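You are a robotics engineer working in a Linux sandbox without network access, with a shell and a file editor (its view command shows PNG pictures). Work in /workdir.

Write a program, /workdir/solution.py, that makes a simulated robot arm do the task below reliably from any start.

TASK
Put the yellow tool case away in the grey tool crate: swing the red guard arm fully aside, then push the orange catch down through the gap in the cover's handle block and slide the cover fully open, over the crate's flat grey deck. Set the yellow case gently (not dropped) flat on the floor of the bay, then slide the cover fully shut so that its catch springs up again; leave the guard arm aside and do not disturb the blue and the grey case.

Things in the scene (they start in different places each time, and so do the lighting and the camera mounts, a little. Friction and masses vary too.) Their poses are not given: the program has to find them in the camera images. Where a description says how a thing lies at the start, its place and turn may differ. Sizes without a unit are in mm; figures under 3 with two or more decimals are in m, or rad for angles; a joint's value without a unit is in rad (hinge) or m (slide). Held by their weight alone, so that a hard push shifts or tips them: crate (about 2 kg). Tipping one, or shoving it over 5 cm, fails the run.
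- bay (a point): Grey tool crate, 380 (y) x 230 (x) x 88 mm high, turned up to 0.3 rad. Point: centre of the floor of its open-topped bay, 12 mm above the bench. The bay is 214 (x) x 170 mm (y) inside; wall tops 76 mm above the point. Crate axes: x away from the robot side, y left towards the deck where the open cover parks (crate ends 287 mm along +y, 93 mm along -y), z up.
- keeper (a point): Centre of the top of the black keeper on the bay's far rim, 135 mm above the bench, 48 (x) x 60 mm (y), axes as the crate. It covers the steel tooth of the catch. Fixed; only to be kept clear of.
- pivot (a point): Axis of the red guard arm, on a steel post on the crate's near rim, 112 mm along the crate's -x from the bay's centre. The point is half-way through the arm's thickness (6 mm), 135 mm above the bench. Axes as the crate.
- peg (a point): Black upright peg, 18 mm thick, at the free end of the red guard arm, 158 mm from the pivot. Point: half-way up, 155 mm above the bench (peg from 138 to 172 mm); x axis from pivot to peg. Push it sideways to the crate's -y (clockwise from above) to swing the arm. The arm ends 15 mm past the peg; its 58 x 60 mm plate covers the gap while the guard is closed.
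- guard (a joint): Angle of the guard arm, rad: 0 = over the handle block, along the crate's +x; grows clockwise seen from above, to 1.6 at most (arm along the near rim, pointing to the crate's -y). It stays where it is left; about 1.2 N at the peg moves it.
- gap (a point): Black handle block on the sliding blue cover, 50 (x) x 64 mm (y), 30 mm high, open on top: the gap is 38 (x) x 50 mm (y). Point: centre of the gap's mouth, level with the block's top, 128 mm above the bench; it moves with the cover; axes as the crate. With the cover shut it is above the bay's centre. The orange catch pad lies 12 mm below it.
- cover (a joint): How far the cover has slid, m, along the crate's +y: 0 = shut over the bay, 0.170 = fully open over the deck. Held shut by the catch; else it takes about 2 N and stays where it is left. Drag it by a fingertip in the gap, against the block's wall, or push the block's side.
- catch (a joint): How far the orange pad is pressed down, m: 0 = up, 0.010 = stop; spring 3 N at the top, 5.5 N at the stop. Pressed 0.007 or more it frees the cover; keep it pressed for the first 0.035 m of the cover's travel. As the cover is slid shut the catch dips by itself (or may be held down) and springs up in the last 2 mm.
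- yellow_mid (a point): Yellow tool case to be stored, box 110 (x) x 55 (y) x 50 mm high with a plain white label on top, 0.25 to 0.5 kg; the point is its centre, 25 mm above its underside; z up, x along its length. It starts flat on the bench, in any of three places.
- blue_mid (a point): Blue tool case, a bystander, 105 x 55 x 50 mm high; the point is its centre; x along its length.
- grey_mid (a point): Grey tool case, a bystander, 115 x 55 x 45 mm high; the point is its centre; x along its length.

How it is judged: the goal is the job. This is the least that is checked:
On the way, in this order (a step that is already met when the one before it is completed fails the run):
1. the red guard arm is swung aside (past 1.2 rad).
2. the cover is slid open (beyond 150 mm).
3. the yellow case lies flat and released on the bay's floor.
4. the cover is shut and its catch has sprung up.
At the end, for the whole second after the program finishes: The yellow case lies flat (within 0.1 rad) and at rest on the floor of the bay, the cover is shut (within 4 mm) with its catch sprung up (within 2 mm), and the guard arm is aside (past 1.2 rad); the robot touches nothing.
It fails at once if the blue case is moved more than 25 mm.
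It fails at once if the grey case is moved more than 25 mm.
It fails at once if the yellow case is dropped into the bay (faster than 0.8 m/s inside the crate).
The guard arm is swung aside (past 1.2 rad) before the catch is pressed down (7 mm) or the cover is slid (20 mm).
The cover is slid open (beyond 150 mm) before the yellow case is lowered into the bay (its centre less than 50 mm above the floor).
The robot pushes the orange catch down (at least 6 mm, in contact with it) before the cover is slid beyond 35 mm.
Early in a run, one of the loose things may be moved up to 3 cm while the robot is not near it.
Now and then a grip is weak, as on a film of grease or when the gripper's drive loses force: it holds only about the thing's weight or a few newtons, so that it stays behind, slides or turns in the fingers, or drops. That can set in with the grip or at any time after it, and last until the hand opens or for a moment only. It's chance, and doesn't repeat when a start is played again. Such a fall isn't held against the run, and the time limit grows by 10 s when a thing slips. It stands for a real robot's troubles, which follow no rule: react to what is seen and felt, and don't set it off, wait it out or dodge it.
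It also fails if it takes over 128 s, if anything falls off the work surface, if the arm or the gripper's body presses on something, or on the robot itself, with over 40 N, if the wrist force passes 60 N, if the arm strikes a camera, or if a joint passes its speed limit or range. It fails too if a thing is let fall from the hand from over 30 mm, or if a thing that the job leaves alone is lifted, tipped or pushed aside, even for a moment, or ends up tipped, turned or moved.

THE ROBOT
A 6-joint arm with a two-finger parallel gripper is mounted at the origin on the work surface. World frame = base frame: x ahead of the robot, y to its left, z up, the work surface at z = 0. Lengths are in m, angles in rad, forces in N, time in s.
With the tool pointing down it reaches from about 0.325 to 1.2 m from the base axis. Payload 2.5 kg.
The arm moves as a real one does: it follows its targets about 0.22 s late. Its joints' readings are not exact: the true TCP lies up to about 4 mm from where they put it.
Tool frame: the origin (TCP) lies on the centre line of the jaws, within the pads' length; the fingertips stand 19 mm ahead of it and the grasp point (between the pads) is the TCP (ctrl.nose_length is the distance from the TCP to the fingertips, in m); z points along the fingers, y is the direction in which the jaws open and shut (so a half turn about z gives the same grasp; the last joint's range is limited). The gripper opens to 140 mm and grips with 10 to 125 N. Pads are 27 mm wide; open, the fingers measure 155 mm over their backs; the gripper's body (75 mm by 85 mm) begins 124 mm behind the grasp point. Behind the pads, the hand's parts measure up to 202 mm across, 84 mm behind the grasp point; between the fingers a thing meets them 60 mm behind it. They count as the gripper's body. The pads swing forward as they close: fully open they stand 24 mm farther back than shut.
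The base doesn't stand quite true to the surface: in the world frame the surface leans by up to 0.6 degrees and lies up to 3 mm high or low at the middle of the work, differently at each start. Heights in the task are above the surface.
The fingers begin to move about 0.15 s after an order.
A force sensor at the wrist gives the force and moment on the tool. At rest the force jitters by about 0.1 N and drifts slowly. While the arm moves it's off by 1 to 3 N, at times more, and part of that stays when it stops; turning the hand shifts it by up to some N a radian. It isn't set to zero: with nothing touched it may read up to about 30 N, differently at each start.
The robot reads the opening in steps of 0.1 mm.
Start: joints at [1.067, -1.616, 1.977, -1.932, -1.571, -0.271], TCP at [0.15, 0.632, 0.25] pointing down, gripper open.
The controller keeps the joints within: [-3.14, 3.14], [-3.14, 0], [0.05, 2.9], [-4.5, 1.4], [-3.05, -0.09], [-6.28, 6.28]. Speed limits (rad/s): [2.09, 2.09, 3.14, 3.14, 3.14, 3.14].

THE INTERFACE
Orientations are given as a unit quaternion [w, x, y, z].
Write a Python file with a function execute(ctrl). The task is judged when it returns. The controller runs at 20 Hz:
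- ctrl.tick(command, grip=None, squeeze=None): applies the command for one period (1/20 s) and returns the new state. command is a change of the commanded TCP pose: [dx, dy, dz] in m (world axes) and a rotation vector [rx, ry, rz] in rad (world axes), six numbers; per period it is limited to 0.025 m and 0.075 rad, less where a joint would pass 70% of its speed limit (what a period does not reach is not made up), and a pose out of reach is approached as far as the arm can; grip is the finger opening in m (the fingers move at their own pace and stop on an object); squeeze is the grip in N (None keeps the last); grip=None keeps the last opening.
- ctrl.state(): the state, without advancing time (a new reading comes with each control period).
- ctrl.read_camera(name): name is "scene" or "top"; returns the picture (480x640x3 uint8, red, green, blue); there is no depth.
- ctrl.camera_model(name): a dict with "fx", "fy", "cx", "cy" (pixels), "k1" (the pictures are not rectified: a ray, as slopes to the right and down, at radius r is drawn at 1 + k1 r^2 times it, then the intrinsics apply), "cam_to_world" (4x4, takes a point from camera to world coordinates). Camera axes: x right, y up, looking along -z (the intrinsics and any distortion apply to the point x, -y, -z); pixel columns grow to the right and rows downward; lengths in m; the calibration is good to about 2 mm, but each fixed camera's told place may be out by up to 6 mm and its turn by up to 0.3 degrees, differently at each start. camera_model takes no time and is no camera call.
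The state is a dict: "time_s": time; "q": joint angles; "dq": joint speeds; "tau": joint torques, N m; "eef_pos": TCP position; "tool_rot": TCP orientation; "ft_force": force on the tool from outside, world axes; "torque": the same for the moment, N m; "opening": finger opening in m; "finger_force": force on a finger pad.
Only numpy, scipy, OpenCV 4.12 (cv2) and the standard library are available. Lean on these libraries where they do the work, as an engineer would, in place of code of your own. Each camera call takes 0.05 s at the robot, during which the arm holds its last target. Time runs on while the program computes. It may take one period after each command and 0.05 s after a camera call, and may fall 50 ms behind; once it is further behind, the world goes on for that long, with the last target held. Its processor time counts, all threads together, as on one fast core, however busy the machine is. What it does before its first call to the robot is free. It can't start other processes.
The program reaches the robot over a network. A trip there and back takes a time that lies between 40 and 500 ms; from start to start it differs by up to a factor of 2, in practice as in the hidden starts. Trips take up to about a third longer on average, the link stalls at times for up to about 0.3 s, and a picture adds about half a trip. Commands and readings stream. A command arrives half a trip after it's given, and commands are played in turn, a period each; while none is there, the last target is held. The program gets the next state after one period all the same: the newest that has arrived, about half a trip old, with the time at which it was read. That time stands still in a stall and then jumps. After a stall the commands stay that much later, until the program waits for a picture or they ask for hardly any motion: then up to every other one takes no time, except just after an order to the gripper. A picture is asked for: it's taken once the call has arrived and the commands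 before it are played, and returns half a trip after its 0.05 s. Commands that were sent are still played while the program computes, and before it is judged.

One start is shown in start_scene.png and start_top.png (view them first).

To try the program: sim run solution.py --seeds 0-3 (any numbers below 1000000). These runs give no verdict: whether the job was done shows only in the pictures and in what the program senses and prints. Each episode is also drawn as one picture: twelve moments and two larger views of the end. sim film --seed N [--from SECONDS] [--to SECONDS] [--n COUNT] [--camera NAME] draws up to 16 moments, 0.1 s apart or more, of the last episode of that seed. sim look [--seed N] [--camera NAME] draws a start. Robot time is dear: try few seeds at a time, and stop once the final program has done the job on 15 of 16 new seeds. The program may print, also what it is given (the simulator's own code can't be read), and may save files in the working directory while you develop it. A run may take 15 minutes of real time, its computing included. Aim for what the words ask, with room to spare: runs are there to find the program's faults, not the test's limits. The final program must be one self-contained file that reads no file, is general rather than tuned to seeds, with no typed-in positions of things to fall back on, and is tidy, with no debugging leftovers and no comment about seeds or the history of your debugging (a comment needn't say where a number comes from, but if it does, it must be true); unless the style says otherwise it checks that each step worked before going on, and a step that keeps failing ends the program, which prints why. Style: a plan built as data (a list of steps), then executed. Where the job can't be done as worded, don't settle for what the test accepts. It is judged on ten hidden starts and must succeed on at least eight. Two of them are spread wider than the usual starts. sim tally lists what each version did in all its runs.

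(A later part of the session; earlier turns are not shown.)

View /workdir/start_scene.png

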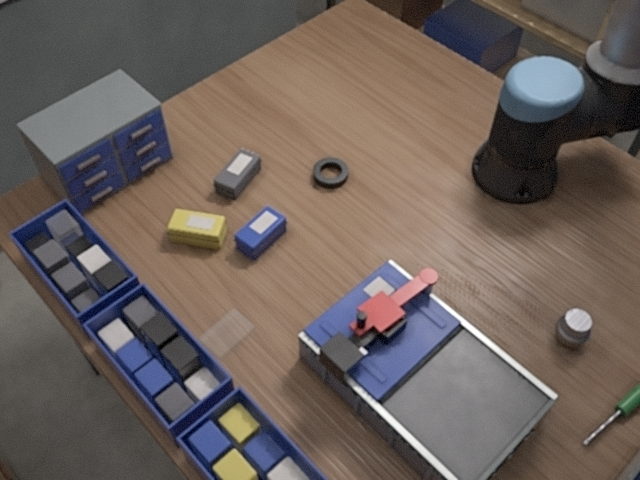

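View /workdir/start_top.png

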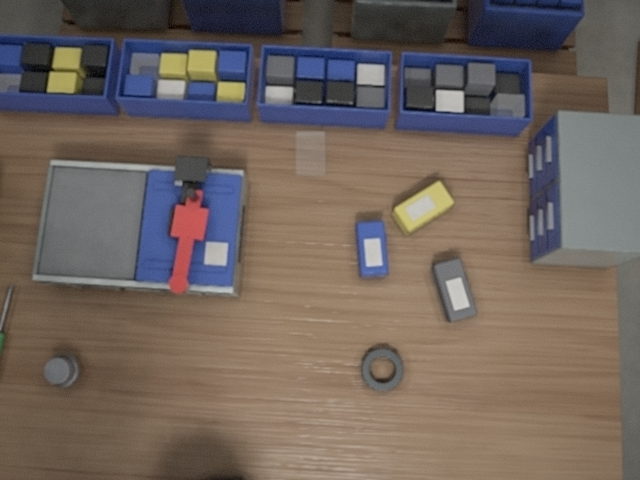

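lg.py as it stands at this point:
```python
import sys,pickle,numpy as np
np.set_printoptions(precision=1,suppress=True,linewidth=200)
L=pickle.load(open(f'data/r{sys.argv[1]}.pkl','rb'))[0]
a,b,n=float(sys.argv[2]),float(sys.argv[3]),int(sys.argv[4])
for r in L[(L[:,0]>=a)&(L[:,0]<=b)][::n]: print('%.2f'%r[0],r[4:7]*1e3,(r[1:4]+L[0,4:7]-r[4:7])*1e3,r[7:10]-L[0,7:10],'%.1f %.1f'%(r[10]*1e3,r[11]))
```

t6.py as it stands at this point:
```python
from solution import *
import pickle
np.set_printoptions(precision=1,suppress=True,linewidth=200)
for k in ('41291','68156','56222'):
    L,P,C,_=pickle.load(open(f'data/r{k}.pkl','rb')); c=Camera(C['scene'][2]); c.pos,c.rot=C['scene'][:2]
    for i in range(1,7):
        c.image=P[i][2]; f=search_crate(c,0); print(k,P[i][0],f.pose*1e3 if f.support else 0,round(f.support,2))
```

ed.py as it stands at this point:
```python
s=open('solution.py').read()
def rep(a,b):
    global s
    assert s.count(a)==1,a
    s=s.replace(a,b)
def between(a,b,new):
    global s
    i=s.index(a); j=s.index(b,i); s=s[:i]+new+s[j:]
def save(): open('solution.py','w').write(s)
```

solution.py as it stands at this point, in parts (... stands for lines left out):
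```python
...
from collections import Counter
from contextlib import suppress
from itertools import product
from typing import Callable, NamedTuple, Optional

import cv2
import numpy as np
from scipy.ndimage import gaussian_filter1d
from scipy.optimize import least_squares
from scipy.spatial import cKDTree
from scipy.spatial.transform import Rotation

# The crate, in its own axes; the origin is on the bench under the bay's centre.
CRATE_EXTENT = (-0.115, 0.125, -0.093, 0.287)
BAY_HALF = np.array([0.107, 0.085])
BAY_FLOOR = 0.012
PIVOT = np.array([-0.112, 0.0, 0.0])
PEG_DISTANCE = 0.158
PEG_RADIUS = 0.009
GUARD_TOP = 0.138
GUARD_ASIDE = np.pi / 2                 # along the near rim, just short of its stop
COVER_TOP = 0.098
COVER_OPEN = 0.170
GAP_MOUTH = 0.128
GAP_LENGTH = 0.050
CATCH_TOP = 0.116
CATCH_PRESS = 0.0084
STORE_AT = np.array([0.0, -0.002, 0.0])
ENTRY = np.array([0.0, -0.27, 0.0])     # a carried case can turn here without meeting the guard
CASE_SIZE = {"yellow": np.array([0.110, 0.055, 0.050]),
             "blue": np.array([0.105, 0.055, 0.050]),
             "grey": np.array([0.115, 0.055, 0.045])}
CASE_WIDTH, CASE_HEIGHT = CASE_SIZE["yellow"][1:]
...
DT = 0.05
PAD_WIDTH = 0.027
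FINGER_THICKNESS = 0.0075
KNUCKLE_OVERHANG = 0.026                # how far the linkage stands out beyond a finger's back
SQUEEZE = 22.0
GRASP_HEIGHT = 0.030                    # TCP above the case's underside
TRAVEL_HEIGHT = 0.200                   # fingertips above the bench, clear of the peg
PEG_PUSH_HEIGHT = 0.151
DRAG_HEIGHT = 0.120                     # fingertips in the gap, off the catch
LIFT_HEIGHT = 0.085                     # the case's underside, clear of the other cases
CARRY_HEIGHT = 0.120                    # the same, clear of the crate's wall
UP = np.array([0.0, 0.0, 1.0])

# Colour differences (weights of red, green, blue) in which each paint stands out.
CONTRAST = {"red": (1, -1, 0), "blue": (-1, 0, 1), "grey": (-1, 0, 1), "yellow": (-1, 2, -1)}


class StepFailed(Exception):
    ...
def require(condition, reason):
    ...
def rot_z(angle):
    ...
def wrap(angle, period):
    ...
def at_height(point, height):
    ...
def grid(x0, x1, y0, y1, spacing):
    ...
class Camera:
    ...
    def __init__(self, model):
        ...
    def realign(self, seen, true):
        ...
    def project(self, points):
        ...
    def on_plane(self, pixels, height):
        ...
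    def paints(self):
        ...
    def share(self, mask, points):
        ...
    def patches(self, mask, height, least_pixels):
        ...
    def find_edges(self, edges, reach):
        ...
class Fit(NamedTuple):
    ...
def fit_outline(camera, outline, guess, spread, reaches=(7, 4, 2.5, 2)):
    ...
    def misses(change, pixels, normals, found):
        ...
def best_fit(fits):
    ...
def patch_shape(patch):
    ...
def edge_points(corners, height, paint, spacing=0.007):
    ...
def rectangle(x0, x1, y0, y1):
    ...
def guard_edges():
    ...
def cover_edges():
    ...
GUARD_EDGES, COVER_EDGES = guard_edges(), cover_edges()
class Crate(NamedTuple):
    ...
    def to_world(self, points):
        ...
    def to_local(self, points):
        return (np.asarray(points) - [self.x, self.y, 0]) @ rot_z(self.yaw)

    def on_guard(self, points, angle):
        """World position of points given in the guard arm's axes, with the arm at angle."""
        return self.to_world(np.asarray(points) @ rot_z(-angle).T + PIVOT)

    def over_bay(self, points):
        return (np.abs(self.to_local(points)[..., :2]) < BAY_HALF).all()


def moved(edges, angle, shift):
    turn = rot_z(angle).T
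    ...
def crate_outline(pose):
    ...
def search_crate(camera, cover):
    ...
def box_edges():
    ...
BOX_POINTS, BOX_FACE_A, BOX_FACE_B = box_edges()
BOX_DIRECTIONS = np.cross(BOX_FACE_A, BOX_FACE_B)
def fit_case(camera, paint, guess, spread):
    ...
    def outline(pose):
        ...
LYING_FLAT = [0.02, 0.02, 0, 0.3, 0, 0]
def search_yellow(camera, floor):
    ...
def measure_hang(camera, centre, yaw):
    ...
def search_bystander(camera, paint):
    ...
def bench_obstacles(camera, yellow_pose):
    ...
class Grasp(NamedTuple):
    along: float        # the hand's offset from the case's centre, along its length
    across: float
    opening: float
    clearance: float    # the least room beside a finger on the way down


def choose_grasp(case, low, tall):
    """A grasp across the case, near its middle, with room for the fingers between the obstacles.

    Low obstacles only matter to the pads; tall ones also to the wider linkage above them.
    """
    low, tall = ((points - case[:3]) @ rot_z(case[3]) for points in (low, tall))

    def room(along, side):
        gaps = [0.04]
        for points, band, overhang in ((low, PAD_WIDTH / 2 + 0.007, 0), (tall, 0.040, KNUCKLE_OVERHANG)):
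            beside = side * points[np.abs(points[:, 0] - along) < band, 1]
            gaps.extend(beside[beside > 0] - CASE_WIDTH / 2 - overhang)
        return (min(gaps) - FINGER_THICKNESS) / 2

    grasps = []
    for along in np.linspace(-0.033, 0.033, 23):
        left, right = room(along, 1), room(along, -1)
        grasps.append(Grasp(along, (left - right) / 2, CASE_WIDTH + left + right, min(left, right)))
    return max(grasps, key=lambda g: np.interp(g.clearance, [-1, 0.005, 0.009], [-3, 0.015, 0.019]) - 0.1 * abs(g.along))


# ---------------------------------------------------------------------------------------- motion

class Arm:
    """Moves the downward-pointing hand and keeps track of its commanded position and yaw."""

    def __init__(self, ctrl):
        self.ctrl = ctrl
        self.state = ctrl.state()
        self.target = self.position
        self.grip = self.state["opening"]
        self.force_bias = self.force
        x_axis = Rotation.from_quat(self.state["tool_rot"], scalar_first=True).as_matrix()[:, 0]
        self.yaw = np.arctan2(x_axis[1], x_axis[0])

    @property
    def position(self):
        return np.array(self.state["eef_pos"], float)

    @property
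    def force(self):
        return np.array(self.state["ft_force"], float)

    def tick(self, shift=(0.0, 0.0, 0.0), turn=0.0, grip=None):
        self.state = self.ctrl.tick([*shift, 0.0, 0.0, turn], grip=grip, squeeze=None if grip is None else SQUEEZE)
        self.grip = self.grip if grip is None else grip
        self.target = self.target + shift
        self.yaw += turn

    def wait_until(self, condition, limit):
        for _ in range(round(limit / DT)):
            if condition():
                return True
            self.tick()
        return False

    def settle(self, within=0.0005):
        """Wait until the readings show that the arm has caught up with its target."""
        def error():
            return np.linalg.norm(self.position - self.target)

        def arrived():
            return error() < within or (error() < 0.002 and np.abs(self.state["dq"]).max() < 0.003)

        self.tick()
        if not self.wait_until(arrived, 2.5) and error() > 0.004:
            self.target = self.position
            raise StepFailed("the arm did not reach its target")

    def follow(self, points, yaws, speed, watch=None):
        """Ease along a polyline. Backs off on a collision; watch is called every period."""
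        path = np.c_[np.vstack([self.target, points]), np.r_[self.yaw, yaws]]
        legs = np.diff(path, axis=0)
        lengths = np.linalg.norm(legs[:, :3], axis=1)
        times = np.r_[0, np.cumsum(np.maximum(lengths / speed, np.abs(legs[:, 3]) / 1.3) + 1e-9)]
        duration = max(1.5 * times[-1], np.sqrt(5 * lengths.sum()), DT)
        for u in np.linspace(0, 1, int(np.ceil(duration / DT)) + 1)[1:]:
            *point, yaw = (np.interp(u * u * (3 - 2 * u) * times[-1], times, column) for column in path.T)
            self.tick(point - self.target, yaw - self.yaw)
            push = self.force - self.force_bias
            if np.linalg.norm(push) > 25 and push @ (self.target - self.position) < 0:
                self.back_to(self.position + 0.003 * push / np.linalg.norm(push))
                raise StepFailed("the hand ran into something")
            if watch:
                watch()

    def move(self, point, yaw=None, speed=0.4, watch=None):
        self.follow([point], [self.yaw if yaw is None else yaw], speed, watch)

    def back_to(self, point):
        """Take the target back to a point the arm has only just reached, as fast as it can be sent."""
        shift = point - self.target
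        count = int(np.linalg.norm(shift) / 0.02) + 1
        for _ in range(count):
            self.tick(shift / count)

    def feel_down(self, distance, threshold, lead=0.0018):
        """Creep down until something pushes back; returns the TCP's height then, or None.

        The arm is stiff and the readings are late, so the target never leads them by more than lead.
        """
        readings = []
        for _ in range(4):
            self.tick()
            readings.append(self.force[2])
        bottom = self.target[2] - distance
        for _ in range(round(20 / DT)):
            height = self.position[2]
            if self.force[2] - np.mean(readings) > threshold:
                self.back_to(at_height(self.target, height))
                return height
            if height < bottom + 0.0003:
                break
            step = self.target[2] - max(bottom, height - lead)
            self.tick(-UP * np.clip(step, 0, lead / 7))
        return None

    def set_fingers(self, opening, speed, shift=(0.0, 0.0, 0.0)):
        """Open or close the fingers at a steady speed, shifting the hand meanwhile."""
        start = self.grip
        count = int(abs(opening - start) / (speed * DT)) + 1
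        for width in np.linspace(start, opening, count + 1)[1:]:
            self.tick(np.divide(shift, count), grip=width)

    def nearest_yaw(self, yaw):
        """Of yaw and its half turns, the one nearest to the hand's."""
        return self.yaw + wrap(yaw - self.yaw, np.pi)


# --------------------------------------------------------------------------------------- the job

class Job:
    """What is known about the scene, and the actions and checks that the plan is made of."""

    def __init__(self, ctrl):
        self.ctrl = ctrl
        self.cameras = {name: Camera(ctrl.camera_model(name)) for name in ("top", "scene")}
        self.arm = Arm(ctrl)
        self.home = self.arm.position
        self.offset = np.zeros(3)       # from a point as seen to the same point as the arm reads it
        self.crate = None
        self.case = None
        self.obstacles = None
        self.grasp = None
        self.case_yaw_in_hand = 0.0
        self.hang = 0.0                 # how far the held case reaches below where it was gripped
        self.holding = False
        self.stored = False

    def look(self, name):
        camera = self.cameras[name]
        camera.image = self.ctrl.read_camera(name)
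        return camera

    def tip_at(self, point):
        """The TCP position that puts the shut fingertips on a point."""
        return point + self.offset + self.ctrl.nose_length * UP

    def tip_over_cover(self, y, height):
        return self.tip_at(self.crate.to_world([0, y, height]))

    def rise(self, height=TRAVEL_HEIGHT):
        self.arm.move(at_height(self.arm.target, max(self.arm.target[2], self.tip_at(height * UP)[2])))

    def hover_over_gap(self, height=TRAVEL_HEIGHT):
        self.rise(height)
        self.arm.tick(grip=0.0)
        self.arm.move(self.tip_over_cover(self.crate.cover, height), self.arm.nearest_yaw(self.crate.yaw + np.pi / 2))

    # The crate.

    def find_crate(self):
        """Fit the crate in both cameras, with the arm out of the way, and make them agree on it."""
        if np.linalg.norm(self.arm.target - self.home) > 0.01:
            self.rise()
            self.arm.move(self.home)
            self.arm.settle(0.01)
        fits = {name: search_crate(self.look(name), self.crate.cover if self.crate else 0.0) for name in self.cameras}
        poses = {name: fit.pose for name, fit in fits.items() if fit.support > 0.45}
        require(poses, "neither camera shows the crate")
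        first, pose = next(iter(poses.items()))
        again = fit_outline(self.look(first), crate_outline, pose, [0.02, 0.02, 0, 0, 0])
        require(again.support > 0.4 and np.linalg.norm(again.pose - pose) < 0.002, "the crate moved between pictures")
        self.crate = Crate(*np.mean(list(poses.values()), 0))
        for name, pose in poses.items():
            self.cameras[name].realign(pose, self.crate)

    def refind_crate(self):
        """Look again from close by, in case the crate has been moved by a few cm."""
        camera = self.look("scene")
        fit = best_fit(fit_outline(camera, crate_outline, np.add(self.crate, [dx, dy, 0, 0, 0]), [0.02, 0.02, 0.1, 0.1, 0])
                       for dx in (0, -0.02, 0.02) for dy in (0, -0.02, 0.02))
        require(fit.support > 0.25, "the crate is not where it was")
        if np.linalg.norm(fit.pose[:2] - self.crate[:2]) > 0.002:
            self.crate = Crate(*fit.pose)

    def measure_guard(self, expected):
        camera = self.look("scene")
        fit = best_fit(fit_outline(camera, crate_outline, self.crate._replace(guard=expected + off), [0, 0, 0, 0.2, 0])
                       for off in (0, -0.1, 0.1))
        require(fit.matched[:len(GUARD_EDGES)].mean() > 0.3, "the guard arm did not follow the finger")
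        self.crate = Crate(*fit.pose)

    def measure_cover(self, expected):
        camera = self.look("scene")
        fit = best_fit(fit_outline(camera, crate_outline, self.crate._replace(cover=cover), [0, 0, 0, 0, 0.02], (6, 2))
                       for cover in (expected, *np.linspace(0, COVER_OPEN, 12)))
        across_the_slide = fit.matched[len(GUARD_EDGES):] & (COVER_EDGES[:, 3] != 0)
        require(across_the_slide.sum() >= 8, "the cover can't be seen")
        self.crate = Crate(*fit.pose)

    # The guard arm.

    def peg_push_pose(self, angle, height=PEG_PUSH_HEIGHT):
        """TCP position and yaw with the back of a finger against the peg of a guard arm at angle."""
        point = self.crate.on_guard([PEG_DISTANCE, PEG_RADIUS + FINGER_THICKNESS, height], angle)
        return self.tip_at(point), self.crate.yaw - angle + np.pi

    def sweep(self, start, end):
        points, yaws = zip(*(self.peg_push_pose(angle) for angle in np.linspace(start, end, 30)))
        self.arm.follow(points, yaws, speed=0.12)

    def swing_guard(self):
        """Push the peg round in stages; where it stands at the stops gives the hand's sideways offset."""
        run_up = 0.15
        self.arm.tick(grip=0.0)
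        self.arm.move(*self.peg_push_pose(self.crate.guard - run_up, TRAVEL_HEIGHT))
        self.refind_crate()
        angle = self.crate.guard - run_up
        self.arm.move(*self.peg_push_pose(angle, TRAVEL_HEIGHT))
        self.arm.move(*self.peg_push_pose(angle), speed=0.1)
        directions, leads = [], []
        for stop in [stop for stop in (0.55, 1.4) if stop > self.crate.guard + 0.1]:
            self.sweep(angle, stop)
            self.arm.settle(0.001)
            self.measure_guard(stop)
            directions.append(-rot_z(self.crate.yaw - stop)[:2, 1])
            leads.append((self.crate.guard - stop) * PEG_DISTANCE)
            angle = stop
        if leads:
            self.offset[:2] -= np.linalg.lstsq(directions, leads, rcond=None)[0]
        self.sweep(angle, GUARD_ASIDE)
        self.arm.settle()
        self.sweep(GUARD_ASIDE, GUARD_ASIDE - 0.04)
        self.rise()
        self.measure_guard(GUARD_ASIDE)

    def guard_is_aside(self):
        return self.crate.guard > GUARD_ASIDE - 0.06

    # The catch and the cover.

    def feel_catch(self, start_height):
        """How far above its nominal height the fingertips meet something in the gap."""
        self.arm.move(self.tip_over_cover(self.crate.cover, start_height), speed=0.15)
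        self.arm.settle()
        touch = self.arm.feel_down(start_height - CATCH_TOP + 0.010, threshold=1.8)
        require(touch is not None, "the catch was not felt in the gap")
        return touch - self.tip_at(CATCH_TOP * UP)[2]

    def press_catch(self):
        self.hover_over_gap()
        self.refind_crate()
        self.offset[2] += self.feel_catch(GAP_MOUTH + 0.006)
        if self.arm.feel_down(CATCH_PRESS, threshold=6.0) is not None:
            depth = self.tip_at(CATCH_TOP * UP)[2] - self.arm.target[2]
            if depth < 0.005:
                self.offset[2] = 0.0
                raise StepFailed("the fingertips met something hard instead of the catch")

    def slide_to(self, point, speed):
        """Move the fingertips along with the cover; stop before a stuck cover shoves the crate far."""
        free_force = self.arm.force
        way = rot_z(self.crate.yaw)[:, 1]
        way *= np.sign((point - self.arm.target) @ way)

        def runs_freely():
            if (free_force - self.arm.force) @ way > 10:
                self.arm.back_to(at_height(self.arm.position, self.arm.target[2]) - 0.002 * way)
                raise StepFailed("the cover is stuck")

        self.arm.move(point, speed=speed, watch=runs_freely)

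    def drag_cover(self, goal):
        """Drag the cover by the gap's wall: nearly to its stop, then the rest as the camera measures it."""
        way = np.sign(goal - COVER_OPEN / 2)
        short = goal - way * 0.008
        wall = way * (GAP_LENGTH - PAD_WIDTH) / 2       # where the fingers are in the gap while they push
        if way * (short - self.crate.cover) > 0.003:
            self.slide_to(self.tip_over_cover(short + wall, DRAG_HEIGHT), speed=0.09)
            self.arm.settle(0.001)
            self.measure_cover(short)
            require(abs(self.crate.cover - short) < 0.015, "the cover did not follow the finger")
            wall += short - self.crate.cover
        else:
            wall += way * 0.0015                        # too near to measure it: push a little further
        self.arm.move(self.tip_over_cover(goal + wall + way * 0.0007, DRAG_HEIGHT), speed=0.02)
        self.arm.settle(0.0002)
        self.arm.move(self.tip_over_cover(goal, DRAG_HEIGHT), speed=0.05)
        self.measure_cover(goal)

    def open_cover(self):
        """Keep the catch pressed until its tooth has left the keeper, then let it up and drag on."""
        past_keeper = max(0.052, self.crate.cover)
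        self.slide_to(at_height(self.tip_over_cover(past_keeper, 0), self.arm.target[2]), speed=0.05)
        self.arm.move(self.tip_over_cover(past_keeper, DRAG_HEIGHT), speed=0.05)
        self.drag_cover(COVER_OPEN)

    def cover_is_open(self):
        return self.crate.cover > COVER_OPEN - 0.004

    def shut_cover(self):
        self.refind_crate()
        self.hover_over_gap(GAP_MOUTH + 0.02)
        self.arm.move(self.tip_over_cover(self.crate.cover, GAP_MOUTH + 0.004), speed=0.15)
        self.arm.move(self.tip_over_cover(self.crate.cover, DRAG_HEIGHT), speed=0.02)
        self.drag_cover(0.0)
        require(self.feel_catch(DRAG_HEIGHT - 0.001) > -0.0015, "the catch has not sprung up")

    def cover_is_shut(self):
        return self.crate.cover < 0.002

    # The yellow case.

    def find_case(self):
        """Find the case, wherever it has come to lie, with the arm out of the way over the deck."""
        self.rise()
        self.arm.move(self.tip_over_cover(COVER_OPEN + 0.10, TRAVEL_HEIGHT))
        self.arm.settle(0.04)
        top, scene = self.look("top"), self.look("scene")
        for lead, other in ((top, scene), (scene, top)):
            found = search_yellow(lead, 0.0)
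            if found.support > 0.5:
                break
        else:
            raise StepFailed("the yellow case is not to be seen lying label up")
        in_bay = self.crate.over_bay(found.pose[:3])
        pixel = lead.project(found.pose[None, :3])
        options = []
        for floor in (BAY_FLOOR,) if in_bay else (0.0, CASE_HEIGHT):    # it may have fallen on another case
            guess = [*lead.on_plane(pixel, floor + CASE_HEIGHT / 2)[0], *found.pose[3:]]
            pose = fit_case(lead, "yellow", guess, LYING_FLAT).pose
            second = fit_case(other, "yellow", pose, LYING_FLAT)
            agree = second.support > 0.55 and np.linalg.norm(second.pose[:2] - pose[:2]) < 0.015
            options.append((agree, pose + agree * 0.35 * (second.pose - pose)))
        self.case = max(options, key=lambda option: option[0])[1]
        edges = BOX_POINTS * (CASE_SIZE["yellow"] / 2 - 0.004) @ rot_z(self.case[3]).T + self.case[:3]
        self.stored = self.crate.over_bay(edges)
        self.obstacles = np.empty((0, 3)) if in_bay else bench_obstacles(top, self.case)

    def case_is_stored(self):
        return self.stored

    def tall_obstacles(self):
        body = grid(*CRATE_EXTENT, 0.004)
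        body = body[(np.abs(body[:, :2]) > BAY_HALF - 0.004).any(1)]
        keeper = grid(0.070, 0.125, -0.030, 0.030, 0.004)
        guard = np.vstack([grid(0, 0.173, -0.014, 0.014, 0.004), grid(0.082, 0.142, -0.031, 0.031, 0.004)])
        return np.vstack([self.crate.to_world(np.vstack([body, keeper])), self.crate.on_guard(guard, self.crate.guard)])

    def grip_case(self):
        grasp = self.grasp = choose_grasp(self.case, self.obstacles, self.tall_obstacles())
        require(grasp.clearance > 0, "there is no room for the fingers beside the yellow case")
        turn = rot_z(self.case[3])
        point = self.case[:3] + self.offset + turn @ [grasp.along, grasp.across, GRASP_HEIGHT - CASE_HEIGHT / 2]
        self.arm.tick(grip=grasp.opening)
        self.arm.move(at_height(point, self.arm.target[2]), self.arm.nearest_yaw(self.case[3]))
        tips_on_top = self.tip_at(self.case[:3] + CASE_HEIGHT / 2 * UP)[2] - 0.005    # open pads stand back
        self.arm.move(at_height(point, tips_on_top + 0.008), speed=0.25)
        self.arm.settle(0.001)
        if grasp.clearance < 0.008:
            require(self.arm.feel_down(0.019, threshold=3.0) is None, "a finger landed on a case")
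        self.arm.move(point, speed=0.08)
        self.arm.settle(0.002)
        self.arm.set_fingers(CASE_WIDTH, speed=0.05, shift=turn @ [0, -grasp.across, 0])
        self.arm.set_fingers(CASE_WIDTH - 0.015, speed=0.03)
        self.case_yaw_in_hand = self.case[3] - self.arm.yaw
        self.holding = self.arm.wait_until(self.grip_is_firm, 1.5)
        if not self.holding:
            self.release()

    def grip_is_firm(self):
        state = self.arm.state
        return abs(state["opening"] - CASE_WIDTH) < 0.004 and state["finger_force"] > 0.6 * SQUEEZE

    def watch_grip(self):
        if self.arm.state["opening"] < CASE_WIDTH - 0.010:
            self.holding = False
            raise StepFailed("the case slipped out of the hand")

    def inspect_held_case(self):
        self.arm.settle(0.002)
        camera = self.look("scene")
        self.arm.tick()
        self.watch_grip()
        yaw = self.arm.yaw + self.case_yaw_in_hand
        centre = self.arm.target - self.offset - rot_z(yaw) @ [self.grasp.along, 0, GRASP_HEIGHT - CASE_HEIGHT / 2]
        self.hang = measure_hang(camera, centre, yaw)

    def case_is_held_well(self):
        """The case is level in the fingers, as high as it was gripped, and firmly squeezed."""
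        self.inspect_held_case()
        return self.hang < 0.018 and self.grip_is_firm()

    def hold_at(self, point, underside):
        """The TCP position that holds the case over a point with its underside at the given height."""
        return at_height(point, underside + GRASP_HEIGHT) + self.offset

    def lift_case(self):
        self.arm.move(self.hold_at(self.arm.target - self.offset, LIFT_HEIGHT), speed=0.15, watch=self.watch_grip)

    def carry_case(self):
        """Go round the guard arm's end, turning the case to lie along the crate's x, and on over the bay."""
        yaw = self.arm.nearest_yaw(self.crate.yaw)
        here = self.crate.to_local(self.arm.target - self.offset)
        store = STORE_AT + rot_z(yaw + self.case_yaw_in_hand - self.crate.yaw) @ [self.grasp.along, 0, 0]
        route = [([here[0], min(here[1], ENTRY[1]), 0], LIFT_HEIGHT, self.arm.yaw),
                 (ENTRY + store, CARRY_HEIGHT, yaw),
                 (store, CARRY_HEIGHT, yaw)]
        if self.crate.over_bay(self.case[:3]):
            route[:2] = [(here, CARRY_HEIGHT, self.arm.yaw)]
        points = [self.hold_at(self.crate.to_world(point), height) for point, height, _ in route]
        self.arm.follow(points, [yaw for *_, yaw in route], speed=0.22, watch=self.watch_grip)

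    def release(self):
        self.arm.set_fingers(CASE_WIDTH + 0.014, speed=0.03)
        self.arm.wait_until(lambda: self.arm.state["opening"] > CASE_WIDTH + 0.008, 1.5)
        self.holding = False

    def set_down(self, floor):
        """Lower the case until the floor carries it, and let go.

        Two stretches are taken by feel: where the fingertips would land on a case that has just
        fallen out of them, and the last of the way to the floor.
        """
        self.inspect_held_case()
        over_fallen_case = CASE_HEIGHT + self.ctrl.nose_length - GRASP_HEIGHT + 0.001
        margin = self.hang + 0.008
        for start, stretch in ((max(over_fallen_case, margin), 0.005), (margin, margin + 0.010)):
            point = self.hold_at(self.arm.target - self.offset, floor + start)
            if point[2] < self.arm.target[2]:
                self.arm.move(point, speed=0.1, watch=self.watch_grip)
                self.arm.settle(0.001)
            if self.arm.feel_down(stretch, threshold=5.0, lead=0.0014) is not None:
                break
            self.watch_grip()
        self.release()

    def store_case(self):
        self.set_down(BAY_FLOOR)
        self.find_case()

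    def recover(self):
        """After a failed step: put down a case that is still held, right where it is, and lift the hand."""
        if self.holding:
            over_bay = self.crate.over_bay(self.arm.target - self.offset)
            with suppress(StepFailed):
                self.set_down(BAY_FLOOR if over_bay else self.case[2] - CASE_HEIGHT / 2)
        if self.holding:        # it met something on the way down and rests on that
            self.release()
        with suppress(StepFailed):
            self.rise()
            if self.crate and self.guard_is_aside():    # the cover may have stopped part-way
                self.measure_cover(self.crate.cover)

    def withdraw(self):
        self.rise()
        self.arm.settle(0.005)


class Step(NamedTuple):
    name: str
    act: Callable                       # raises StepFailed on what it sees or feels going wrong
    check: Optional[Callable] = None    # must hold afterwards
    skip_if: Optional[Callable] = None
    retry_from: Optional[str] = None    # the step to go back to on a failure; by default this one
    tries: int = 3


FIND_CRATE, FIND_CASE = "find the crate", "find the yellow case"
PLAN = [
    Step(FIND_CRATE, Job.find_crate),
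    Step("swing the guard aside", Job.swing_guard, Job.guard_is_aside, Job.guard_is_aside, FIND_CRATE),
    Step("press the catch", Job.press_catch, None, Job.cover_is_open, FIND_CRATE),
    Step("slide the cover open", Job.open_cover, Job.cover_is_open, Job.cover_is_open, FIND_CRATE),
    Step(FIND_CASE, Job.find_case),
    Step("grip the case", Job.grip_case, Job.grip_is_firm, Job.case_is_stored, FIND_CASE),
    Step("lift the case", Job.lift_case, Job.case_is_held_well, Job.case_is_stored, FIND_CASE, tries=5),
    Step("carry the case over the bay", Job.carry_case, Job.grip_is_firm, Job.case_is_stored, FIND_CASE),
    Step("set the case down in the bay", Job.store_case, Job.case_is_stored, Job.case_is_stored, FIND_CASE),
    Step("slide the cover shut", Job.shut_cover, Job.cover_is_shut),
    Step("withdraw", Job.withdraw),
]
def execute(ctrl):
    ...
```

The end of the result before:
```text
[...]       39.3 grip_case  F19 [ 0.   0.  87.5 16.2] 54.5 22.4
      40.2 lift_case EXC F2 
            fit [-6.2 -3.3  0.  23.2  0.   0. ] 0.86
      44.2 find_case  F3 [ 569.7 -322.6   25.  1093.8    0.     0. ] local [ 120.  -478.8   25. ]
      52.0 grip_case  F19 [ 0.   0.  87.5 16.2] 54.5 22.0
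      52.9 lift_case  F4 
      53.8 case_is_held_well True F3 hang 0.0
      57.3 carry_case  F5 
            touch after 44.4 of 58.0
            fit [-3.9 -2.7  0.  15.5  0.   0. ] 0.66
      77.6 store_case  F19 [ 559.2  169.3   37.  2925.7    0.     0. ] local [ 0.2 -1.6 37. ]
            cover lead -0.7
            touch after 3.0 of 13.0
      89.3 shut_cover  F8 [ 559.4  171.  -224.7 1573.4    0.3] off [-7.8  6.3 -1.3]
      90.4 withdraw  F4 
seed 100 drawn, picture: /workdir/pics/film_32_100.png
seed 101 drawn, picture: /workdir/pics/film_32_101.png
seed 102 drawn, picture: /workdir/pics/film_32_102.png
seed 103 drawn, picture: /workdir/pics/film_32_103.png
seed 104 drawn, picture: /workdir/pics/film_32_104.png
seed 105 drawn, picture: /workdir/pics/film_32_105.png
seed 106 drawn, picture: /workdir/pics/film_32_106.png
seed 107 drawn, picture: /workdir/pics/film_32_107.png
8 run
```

```bash
cd /workdir; python3 - <<'E'
import pickle,numpy as np,cv2
g=lambda k:pickle.load(open(f'data/r{k}.pkl','rb'))[1]
def near(k,t,n): return min((p for p in g(k) if p[1]==n),key=lambda p:abs(p[0]-t))[2]
ims=[near('03262',35,'top'),near('03262',35,'scene'),near('96111',47.5,'scene'),near('38190',58,'scene'),near('59699',0,'scene'),near('59699',4,'scene'),near('59699',7.3,'scene'),near('80373',14,'scene'),near('80373',47,'scene')]
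cv2.imwrite('pics/a.png',np.vstack([np.hstack(ims[i:i+3]) for i in (0,3,6)])[...,::-1])
E
python3 lg.py 59699 3.5 7.5 4
```

View /workdir/pics/a.png

```text
3.74 [558.7 188.8 224.7] [ 70.1 -78.1  -4.6] [ 0.7 -2.  -0.3] 0.0 0.0
3.94 [574.4 170.4 223.5] [ 68.9 -75.5  -4.4] [-2.3 -1.1 -0. ] 0.0 0.0
4.87 [645.   93.1 219. ] [ 0.3 -0.3 -0.6] [-1.2 -1.5  0.3] 0.0 0.0
5.07 [645.2  92.9 219. ] [  0.   -0.  -12.7] [-1.  -1.5  0.1] 0.0 0.0
5.27 [645.3  92.8 217.2] [ -0.1  -0.  -30. ] [-1.1 -1.2  0.8] 0.0 0.0
5.47 [645.4  92.8 206.4] [ -0.2   0.  -34. ] [-1.5 -1.1 -0.8] 0.0 0.0
5.67 [645.3  92.8 189. ] [  0.1  -1.8 -19. ] [-2.1 -1.   0.6] 0.0 0.0
5.87 [645.2  92.8 175.1] [  1.1 -14.4  -5.1] [-1.4 -1.4 -0.4] 0.0 0.0
6.07 [645.4  90.1 170.8] [  0.  -32.   -0.8] [-1.3 -1.9 -0.1] 0.0 0.0
6.27 [646.1  78.4 170.1] [ -4.6 -43.   -0.1] [-0.8 -1.6  0.3] 0.0 0.0
6.47 [644.9  59.6 169.8] [ -9.7 -43.6   0.2] [-5.2  1.   1. ] -0.0 2.2
6.67 [641.2  37.9 169.7] [-11.1 -33.5   0.3] [-4.8  0.6 -0.3] -0.0 2.0
6.87 [635.5  18.9 169.6] [ -6.2 -16.1   0.4] [-3.7  2.  -1.3] -0.0 1.8
7.07 [630.7   7.1 169.6] [-1.4 -4.4  0.4] [-3.2  1.5 -2.5] -0.0 1.7
7.27 [629.1   3.8 169.5] [ 0.2 -1.   0.5] [-3.1  2.2 -2.6] -0.0 1.7
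```

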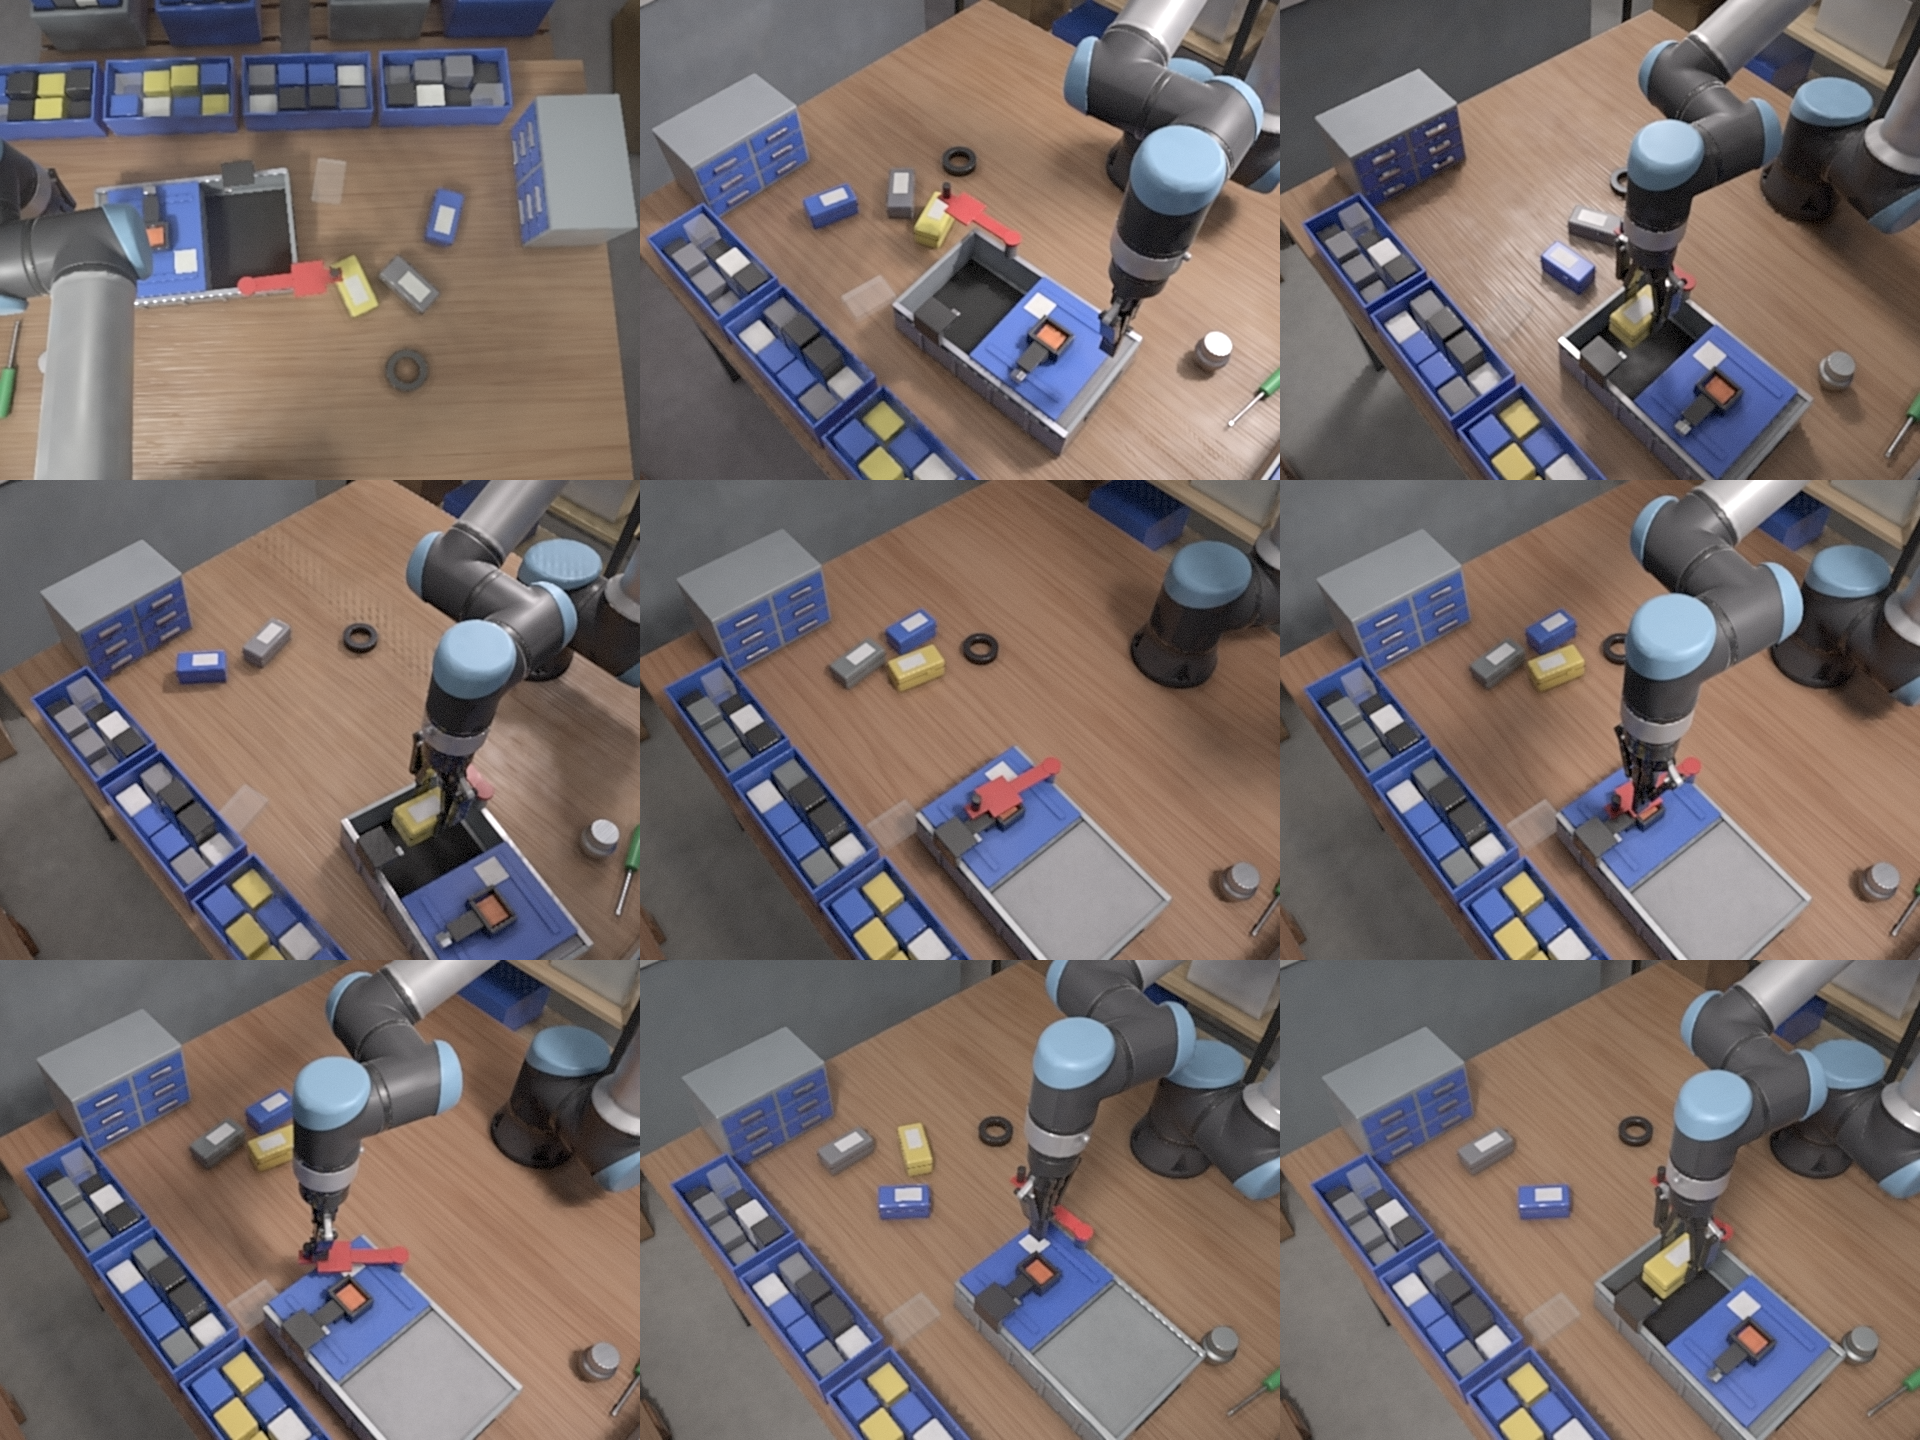

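```bash
cd /workdir; sim film --seed 106 --from 3.8 --to 6.8 --n 16 --camera scene; for s in 100 103 104 105 2 7; do sim film --seed $s --from 0.5 --to 5 --n 16 --camera scene; done; python3 - <<'E'
import cv2,glob,numpy as np,os
for f in sorted(glob.glob('pics/part_*'),key=os.path.getmtime)[-7:]:
    im=cv2.imread(f).astype(int); h,w=im.shape[0]//4,im.shape[1]//4; o=[]
    for k in range(16):
        t=im[k//4*h:k//4*h+h,k%4*w:k%4*w+w][int(h*.7):,int(w*.42):int(w*.62)]
        if k==0: t0=t
        o.append(int(np.abs(t-t0).mean()))
    print(f,im.shape,o)
E
```

```text
picture: /workdir/pics/part_1_106.png
picture: /workdir/pics/part_2_100.png
picture: /workdir/pics/part_3_103.png
picture: /workdir/pics/part_4_104.png
picture: /workdir/pics/part_5_105.png
picture: /workdir/pics/part_6_2.png
picture: /workdir/pics/part_7_7.png
pics/part_1_106.png (900, 1200, 3) [0, 1, 2, 3, 3, 3, 3, 27, 27, 27, 27, 27, 27, 27, 28, 29]
pics/part_2_100.png (900, 1200, 3) [0, 0, 0, 0, 0, 0, 1, 4, 19, 20, 22, 19, 20, 21, 21, 21]
pics/part_3_103.png (900, 1200, 3) [0, 0, 0, 0, 0, 0, 0, 0, 1, 3, 4, 5, 5, 12, 14, 13]
pics/part_4_104.png (900, 1200, 3) [0, 0, 0, 0, 0, 0, 0, 0, 0, 0, 0, 0, 3, 5, 12, 12]
pics/part_5_105.png (900, 1200, 3) [0, 0, 0, 0, 0, 0, 0, 0, 3, 3, 3, 3, 4, 5, 5, 5]
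pics/part_6_2.png (900, 1200, 3) [0, 0, 0, 0, 0, 0, 0, 4, 5, 6, 8, 6, 7, 7, 7, 7]
pics/part_7_7.png (900, 1200, 3) [0, 0, 0, 0, 0, 0, 0, 0, 0, 2, 2, 11, 12, 12, 12, 12]
```

View /workdir/pics/part_1_106.png

```bash
cd /workdir; cat > t6.py <<'E'
from solution import *
import pickle
np.set_printoptions(precision=1,suppress=True,linewidth=200)
ims=[]
for k in ('80373','57463','13403','03262'):
    L,P,C,_=pickle.load(open(f'data/r{k}.pkl','rb')); c=Camera(C['scene'][2]); c.pos,c.rot=C['scene'][:2]
    S=[p for p in P if p[1]=='scene']
    for p in S[:6]:
        c.image=p[2]; f=search_crate(c,0); print(k,p[0],f.pose*1e3 if f.support else 0,round(f.support,2))
    ims.append(np.hstack([p[2][150:480,200:600] for p in S[:4]]))
cv2.imwrite('pics/a.png',np.vstack(ims)[...,::-1])
E
python3 t6.py
```

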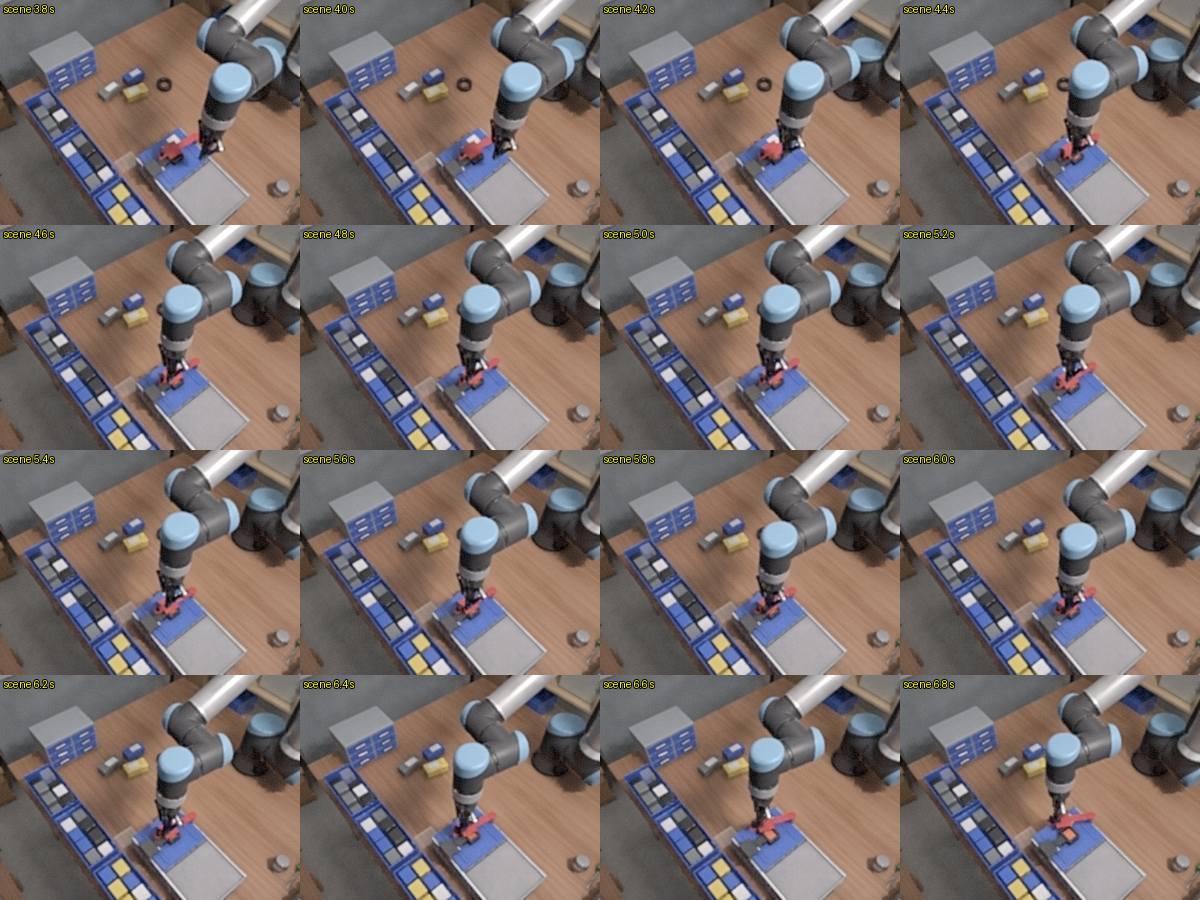

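```text
80373 0 [528.   96.    4.9  45.6   0. ] 0.77
80373 3.9333 [ 633.9   80.7   16.4 -233.8    0. ] 0.21
80373 7.425 [526.2  79.9   3.1 538.    0. ] 0.58
80373 10.1083 [ 524.2   79.6    7.6 1365.     0. ] 0.78
80373 12.3917 [ 524.    79.6    8.1 1539.4    0. ] 0.8
80373 13.9333 [ 524.1   79.7    6.2 1537.8    0. ] 0.55
57463 0 [ 520.1   94.9 -224.3   45.9    0. ] 0.84
57463 4.3 [ 614.    65.1   82.6 -262.3    0. ] 0.09
57463 8.0333 [ 512.8   74.1 -222.6  546.3    0. ] 0.73
57463 10.8833 [ 512.9   74.2 -225.6 1395.7    0. ] 0.82
57463 13.275 [ 512.8   74.2 -225.7 1570.2    0. ] 0.88
57463 14.9083 [ 512.7   74.1 -224.2 1568.4    0. ] 0.76
13403 0 [538.1 -23.9 214.6  99.2   0. ] 0.86
13403 4.5667 [657.7  19.2 200.9 -35.8   0. ] 0.21
13403 8.3 [553.8  -3.4 216.9 525.6   0. ] 0.7
13403 11.1917 [ 553.8   -3.   216.3 1369.7    0. ] 0.84
13403 13.7083 [ 553.7   -3.1  217.2 1575.2    0. ] 0.88
13403 15.4 [ 553.7   -3.2  218.  1587.8    0. ] 0.7
03262 0 [581.2 -26.6  74.6   5.8   0. ] 0.8
03262 4.4083 [562.9 -18.3  71.7   3.5   0. ] 0.57
03262 8.0667 [562.4 -18.2  74.6 591.5   0. ] 0.72
03262 10.7917 [ 561.9  -18.4   73.7 1420.2    0. ] 0.86
03262 13.1583 [ 561.5  -18.5   75.4 1560.     0. ] 0.85
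03262 14.725 [ 561.6  -18.4   75.4 1560.1    0. ] 0.65
```

```bash
cd /workdir; python3 - <<'E'
from ed import *
between('    def refind_crate','    def measure_cover','''    def fit_crate_nearby(self, expected):
        """Fit the crate in a new scene picture, allowing for its having been moved by a few cm."""
        camera = self.look("scene")
        shifts = product((0, -0.018, 0.018), repeat=2)
        fit = best_fit(fit_outline(camera, crate_outline, np.add(expected, [*shift, 0, 0, 0]), [0.02, 0.02, 0.1, 0.2, 0])
                       for shift in shifts)
        require(fit.support > 0.25, "the crate is not where it was")
        return fit

    def refind_crate(self):
        """Take over a new pose of the crate if it explains the picture clearly better."""
        fit = self.fit_crate_nearby(self.crate)
        unmoved = fit_outline(self.cameras["scene"], crate_outline, self.crate, np.zeros(5), (2,))
        if fit.support > unmoved.support + 0.1:
            self.crate = Crate(*fit.pose)

    def measure_guard(self, expected):
        fit = self.fit_crate_nearby(self.crate._replace(guard=expected))
        require(np.linalg.norm(fit.pose[:2] - self.crate[:2]) < 0.008, "the crate has moved")
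        require(fit.matched[:len(GUARD_EDGES)].mean() > 0.3, "the guard arm did not follow the finger")
        self.crate = Crate(*fit.pose)

''')
between('        run_up = 0.15','        if leads:','''        run_up = 0.3        # the fingers come down clear of the peg even if the crate has just been moved
        angle = self.crate.guard - run_up
        self.arm.tick(grip=0.0)
        self.arm.move(*self.peg_push_pose(angle, TRAVEL_HEIGHT))
        self.arm.move(*self.peg_push_pose(angle), speed=0.08)
        self.arm.settle(0.002)
        self.refind_crate()
        self.arm.move(*self.peg_push_pose(angle))
        first_stop = max(0.55, self.crate.guard + 0.12)
        stops = [stop for stop, limit in ((first_stop, 1.0), (1.4, 1.4)) if first_stop < limit]
        directions, leads = [], []
        for stop in stops:
            self.sweep(angle, stop)
            self.arm.settle(0.001)
            aimed_at = self.crate.on_guard([PEG_DISTANCE, 0, 0], stop)
            self.measure_guard(stop)
            seen = self.crate.on_guard([PEG_DISTANCE, 0, 0], self.crate.guard)
            directions.append(-rot_z(self.crate.yaw - stop)[:2, 1])
            leads.append((seen - aimed_at)[:2] @ directions[-1])
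            angle = stop
''')
between('def choose_grasp','    def room','''def choose_grasp(case, crate, clutter):
    """A grasp across the case, near its middle, with room for the hand between the obstacles."""
    # Each entry: obstacle points, the half-width (with a margin) of the widest part of the hand
    # that comes down to their height, and how far that part stands out beyond the fingers.
    layers = [(clutter, PAD_WIDTH / 2 + 0.007, 0.0),
              (crate.tall_parts(), 0.027, KNUCKLE_OVERHANG),
              (crate.on_guard([[PEG_DISTANCE, 0, 0]], crate.guard), 0.045 + PEG_RADIUS, PEG_RADIUS)]
    layers = [((points - case[:3]) @ rot_z(case[3]), *part) for points, *part in layers]

''')
rep('((low, PAD_WIDTH / 2 + 0.007, 0), (tall, 0.040, KNUCKLE_OVERHANG)):','layers:')
rep('np.linspace(-0.033, 0.033, 23)','np.linspace(-0.042, 0.042, 29)')
between('    def tall_obstacles','    def grip_case','')
rep('choose_grasp(self.case, self.obstacles, self.tall_obstacles())','choose_grasp(self.case, self.crate, self.obstacles)')
rep('''    def over_bay(''','''    def tall_parts(self):
        """Points covered by the walls, the deck, the keeper and the guard arm."""
        body = grid(*CRATE_EXTENT, 0.004)
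        body = body[(np.abs(body[:, :2]) > BAY_HALF - 0.004).any(1)]
        keeper = grid(0.070, 0.125, -0.030, 0.030, 0.004)
        guard = np.vstack([grid(0, 0.173, -0.014, 0.014, 0.004), grid(0.082, 0.142, -0.031, 0.031, 0.004)])
        return np.vstack([self.to_world(body), self.to_world(keeper), self.on_guard(guard, self.guard)])

    def over_bay(''')
rep('squeeze=None if grip is None else SQUEEZE','squeeze=None if grip is None else self.squeeze')
rep('''        self.force_bias = self.force
''','''        self.squeeze = SQUEEZE
        self.force_bias = self.force
''')
rep('''        self.arm.tick(grip=grasp.opening)''','''        self.arm.squeeze = SQUEEZE + 800 * abs(grasp.along)     # off its middle, the case's weight tries to turn it
        self.arm.tick(grip=grasp.opening)''')
rep('> 0.6 * SQUEEZE','> 0.6 * self.arm.squeeze')
rep('''CARRY_HEIGHT = 0.120 ''','''DUCK_HEIGHT = 0.070                     # the same, with its top still below the guard arm
CARRY_HEIGHT = 0.120 ''')
rep('''    def lift_case(self):
        self.arm.move(self.hold_at(self.arm.target - self.offset, LIFT_HEIGHT), speed''','''    def lift_height(self):
        near_guard = self.crate.to_local(self.case[:3])[1] > ENTRY[1] + 0.02
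        return DUCK_HEIGHT if near_guard else LIFT_HEIGHT

    def lift_case(self):
        self.arm.move(self.hold_at(self.arm.target - self.offset, self.lift_height()), speed''')
between('        route = [(','                 (ENTRY + store','''        clear = [here[0], min(here[1], ENTRY[1]), 0]
        route = [(clear, self.lift_height(), self.arm.yaw),
                 (clear, LIFT_HEIGHT, self.arm.yaw),
''')
rep('route[:2] =','route[:-1] =')
rep('from scipy.spatial import cKDTree\n','')
save()
E
cat > t7.py <<'E'
from solution import *
import solution,pickle,glob,re
from scipy.spatial import cKDTree
rng=np.random.default_rng(0)
for wide in (1,1.4):
    n=bad=off=0
    while n<600:
        u=lambda c,h:c+h*wide*rng.uniform(-1,1)
        cr=Crate(u(.56,.06),u(.08,.11),u(0,.3/wide),1.57,.17); case=np.array([u(.51,.15),u(-.35,.16),.025,rng.uniform(0,3.14),0,0])
        pts=grid(-.055,.055,-.0275,.0275,.01)@rot_z(case[3]).T+at_height(case,0)
        if cKDTree(cr.to_world(grid(*CRATE_EXTENT,.01))).query(pts)[0].min()<.03: continue
        n+=1
        if cr.to_local(case[:3])[1]<-.3: continue
        g=choose_grasp(case,cr,np.empty((0,3))); bad+=g.clearance<=0; off+=abs(g.along)>.015
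    print(wide,bad/n,off/n)
np.set_printoptions(precision=1,suppress=True)
bf=solution.best_fit
def b(f):
    r=bf(f); b.r=r; return r
solution.best_fit=b
for f in glob.glob('data/r*.pkl'):
    L,P,C,out=pickle.load(open(f,'rb')); c=Camera(C['scene'][2]); c.pos,c.rot=C['scene'][:2]
    t=[float(o.split()[0]) for o in out if 'carry_case  F' in o]
    if not t: continue
    cr=Crate(*np.array(re.search(r'\[(.*?)\]',[o for o in out if 'open_cover' in o][0])[1].split(),float)/1e3)
    c.image=[p for p in P if p[0]>t[-1]][0][2]; ce=cr.to_world([0,-.002,.145])
    h=measure_hang(c,ce,cr.yaw); print(f,round(h*1e3,1),round(b.r.support,2),(b.r.pose[:2]-ce[:2])*1e3,b.r.pose[4].round(2))
E
python3 t7.py
```

```text
1 0.0016666666666666668 0.006666666666666667
1.4 0.0016666666666666668 0.011666666666666667
data/r73999.pkl 15.0 0.57 [6.7 4.3] -0.02
data/r24440.pkl 40.0 0.0 [0. 0.] 0.0
data/r38190.pkl 40.0 0.27 [-1.1 -1.2] -0.07
data/r57463.pkl 3.3 0.57 [ 2.  -1.8] -0.04
data/r80373.pkl 7.7 0.64 [ 7.4 -2.9] 0.01
data/r57935.pkl 0.0 0.5 [-1.5 -0.5] -0.03
data/r13403.pkl 0.4 0.62 [ 0.6 -0.7] -0.01
data/r59699.pkl 0.0 0.39 [ 0.1 -5.1] -0.04
data/r96111.pkl 40.0 0.27 [-3.6 -2.4] -0.02
data/r56222.pkl 0.0 0.46 [-3.   0.8] -0.04
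data/r68156.pkl 14.3 0.82 [ 1.4 -2.1] 0.25
data/r41291.pkl 0.0 0.73 [-3.  -2.1] -0.07
data/r83722.pkl 0.0 0.61 [-1.4 -1.3] 0.01
```

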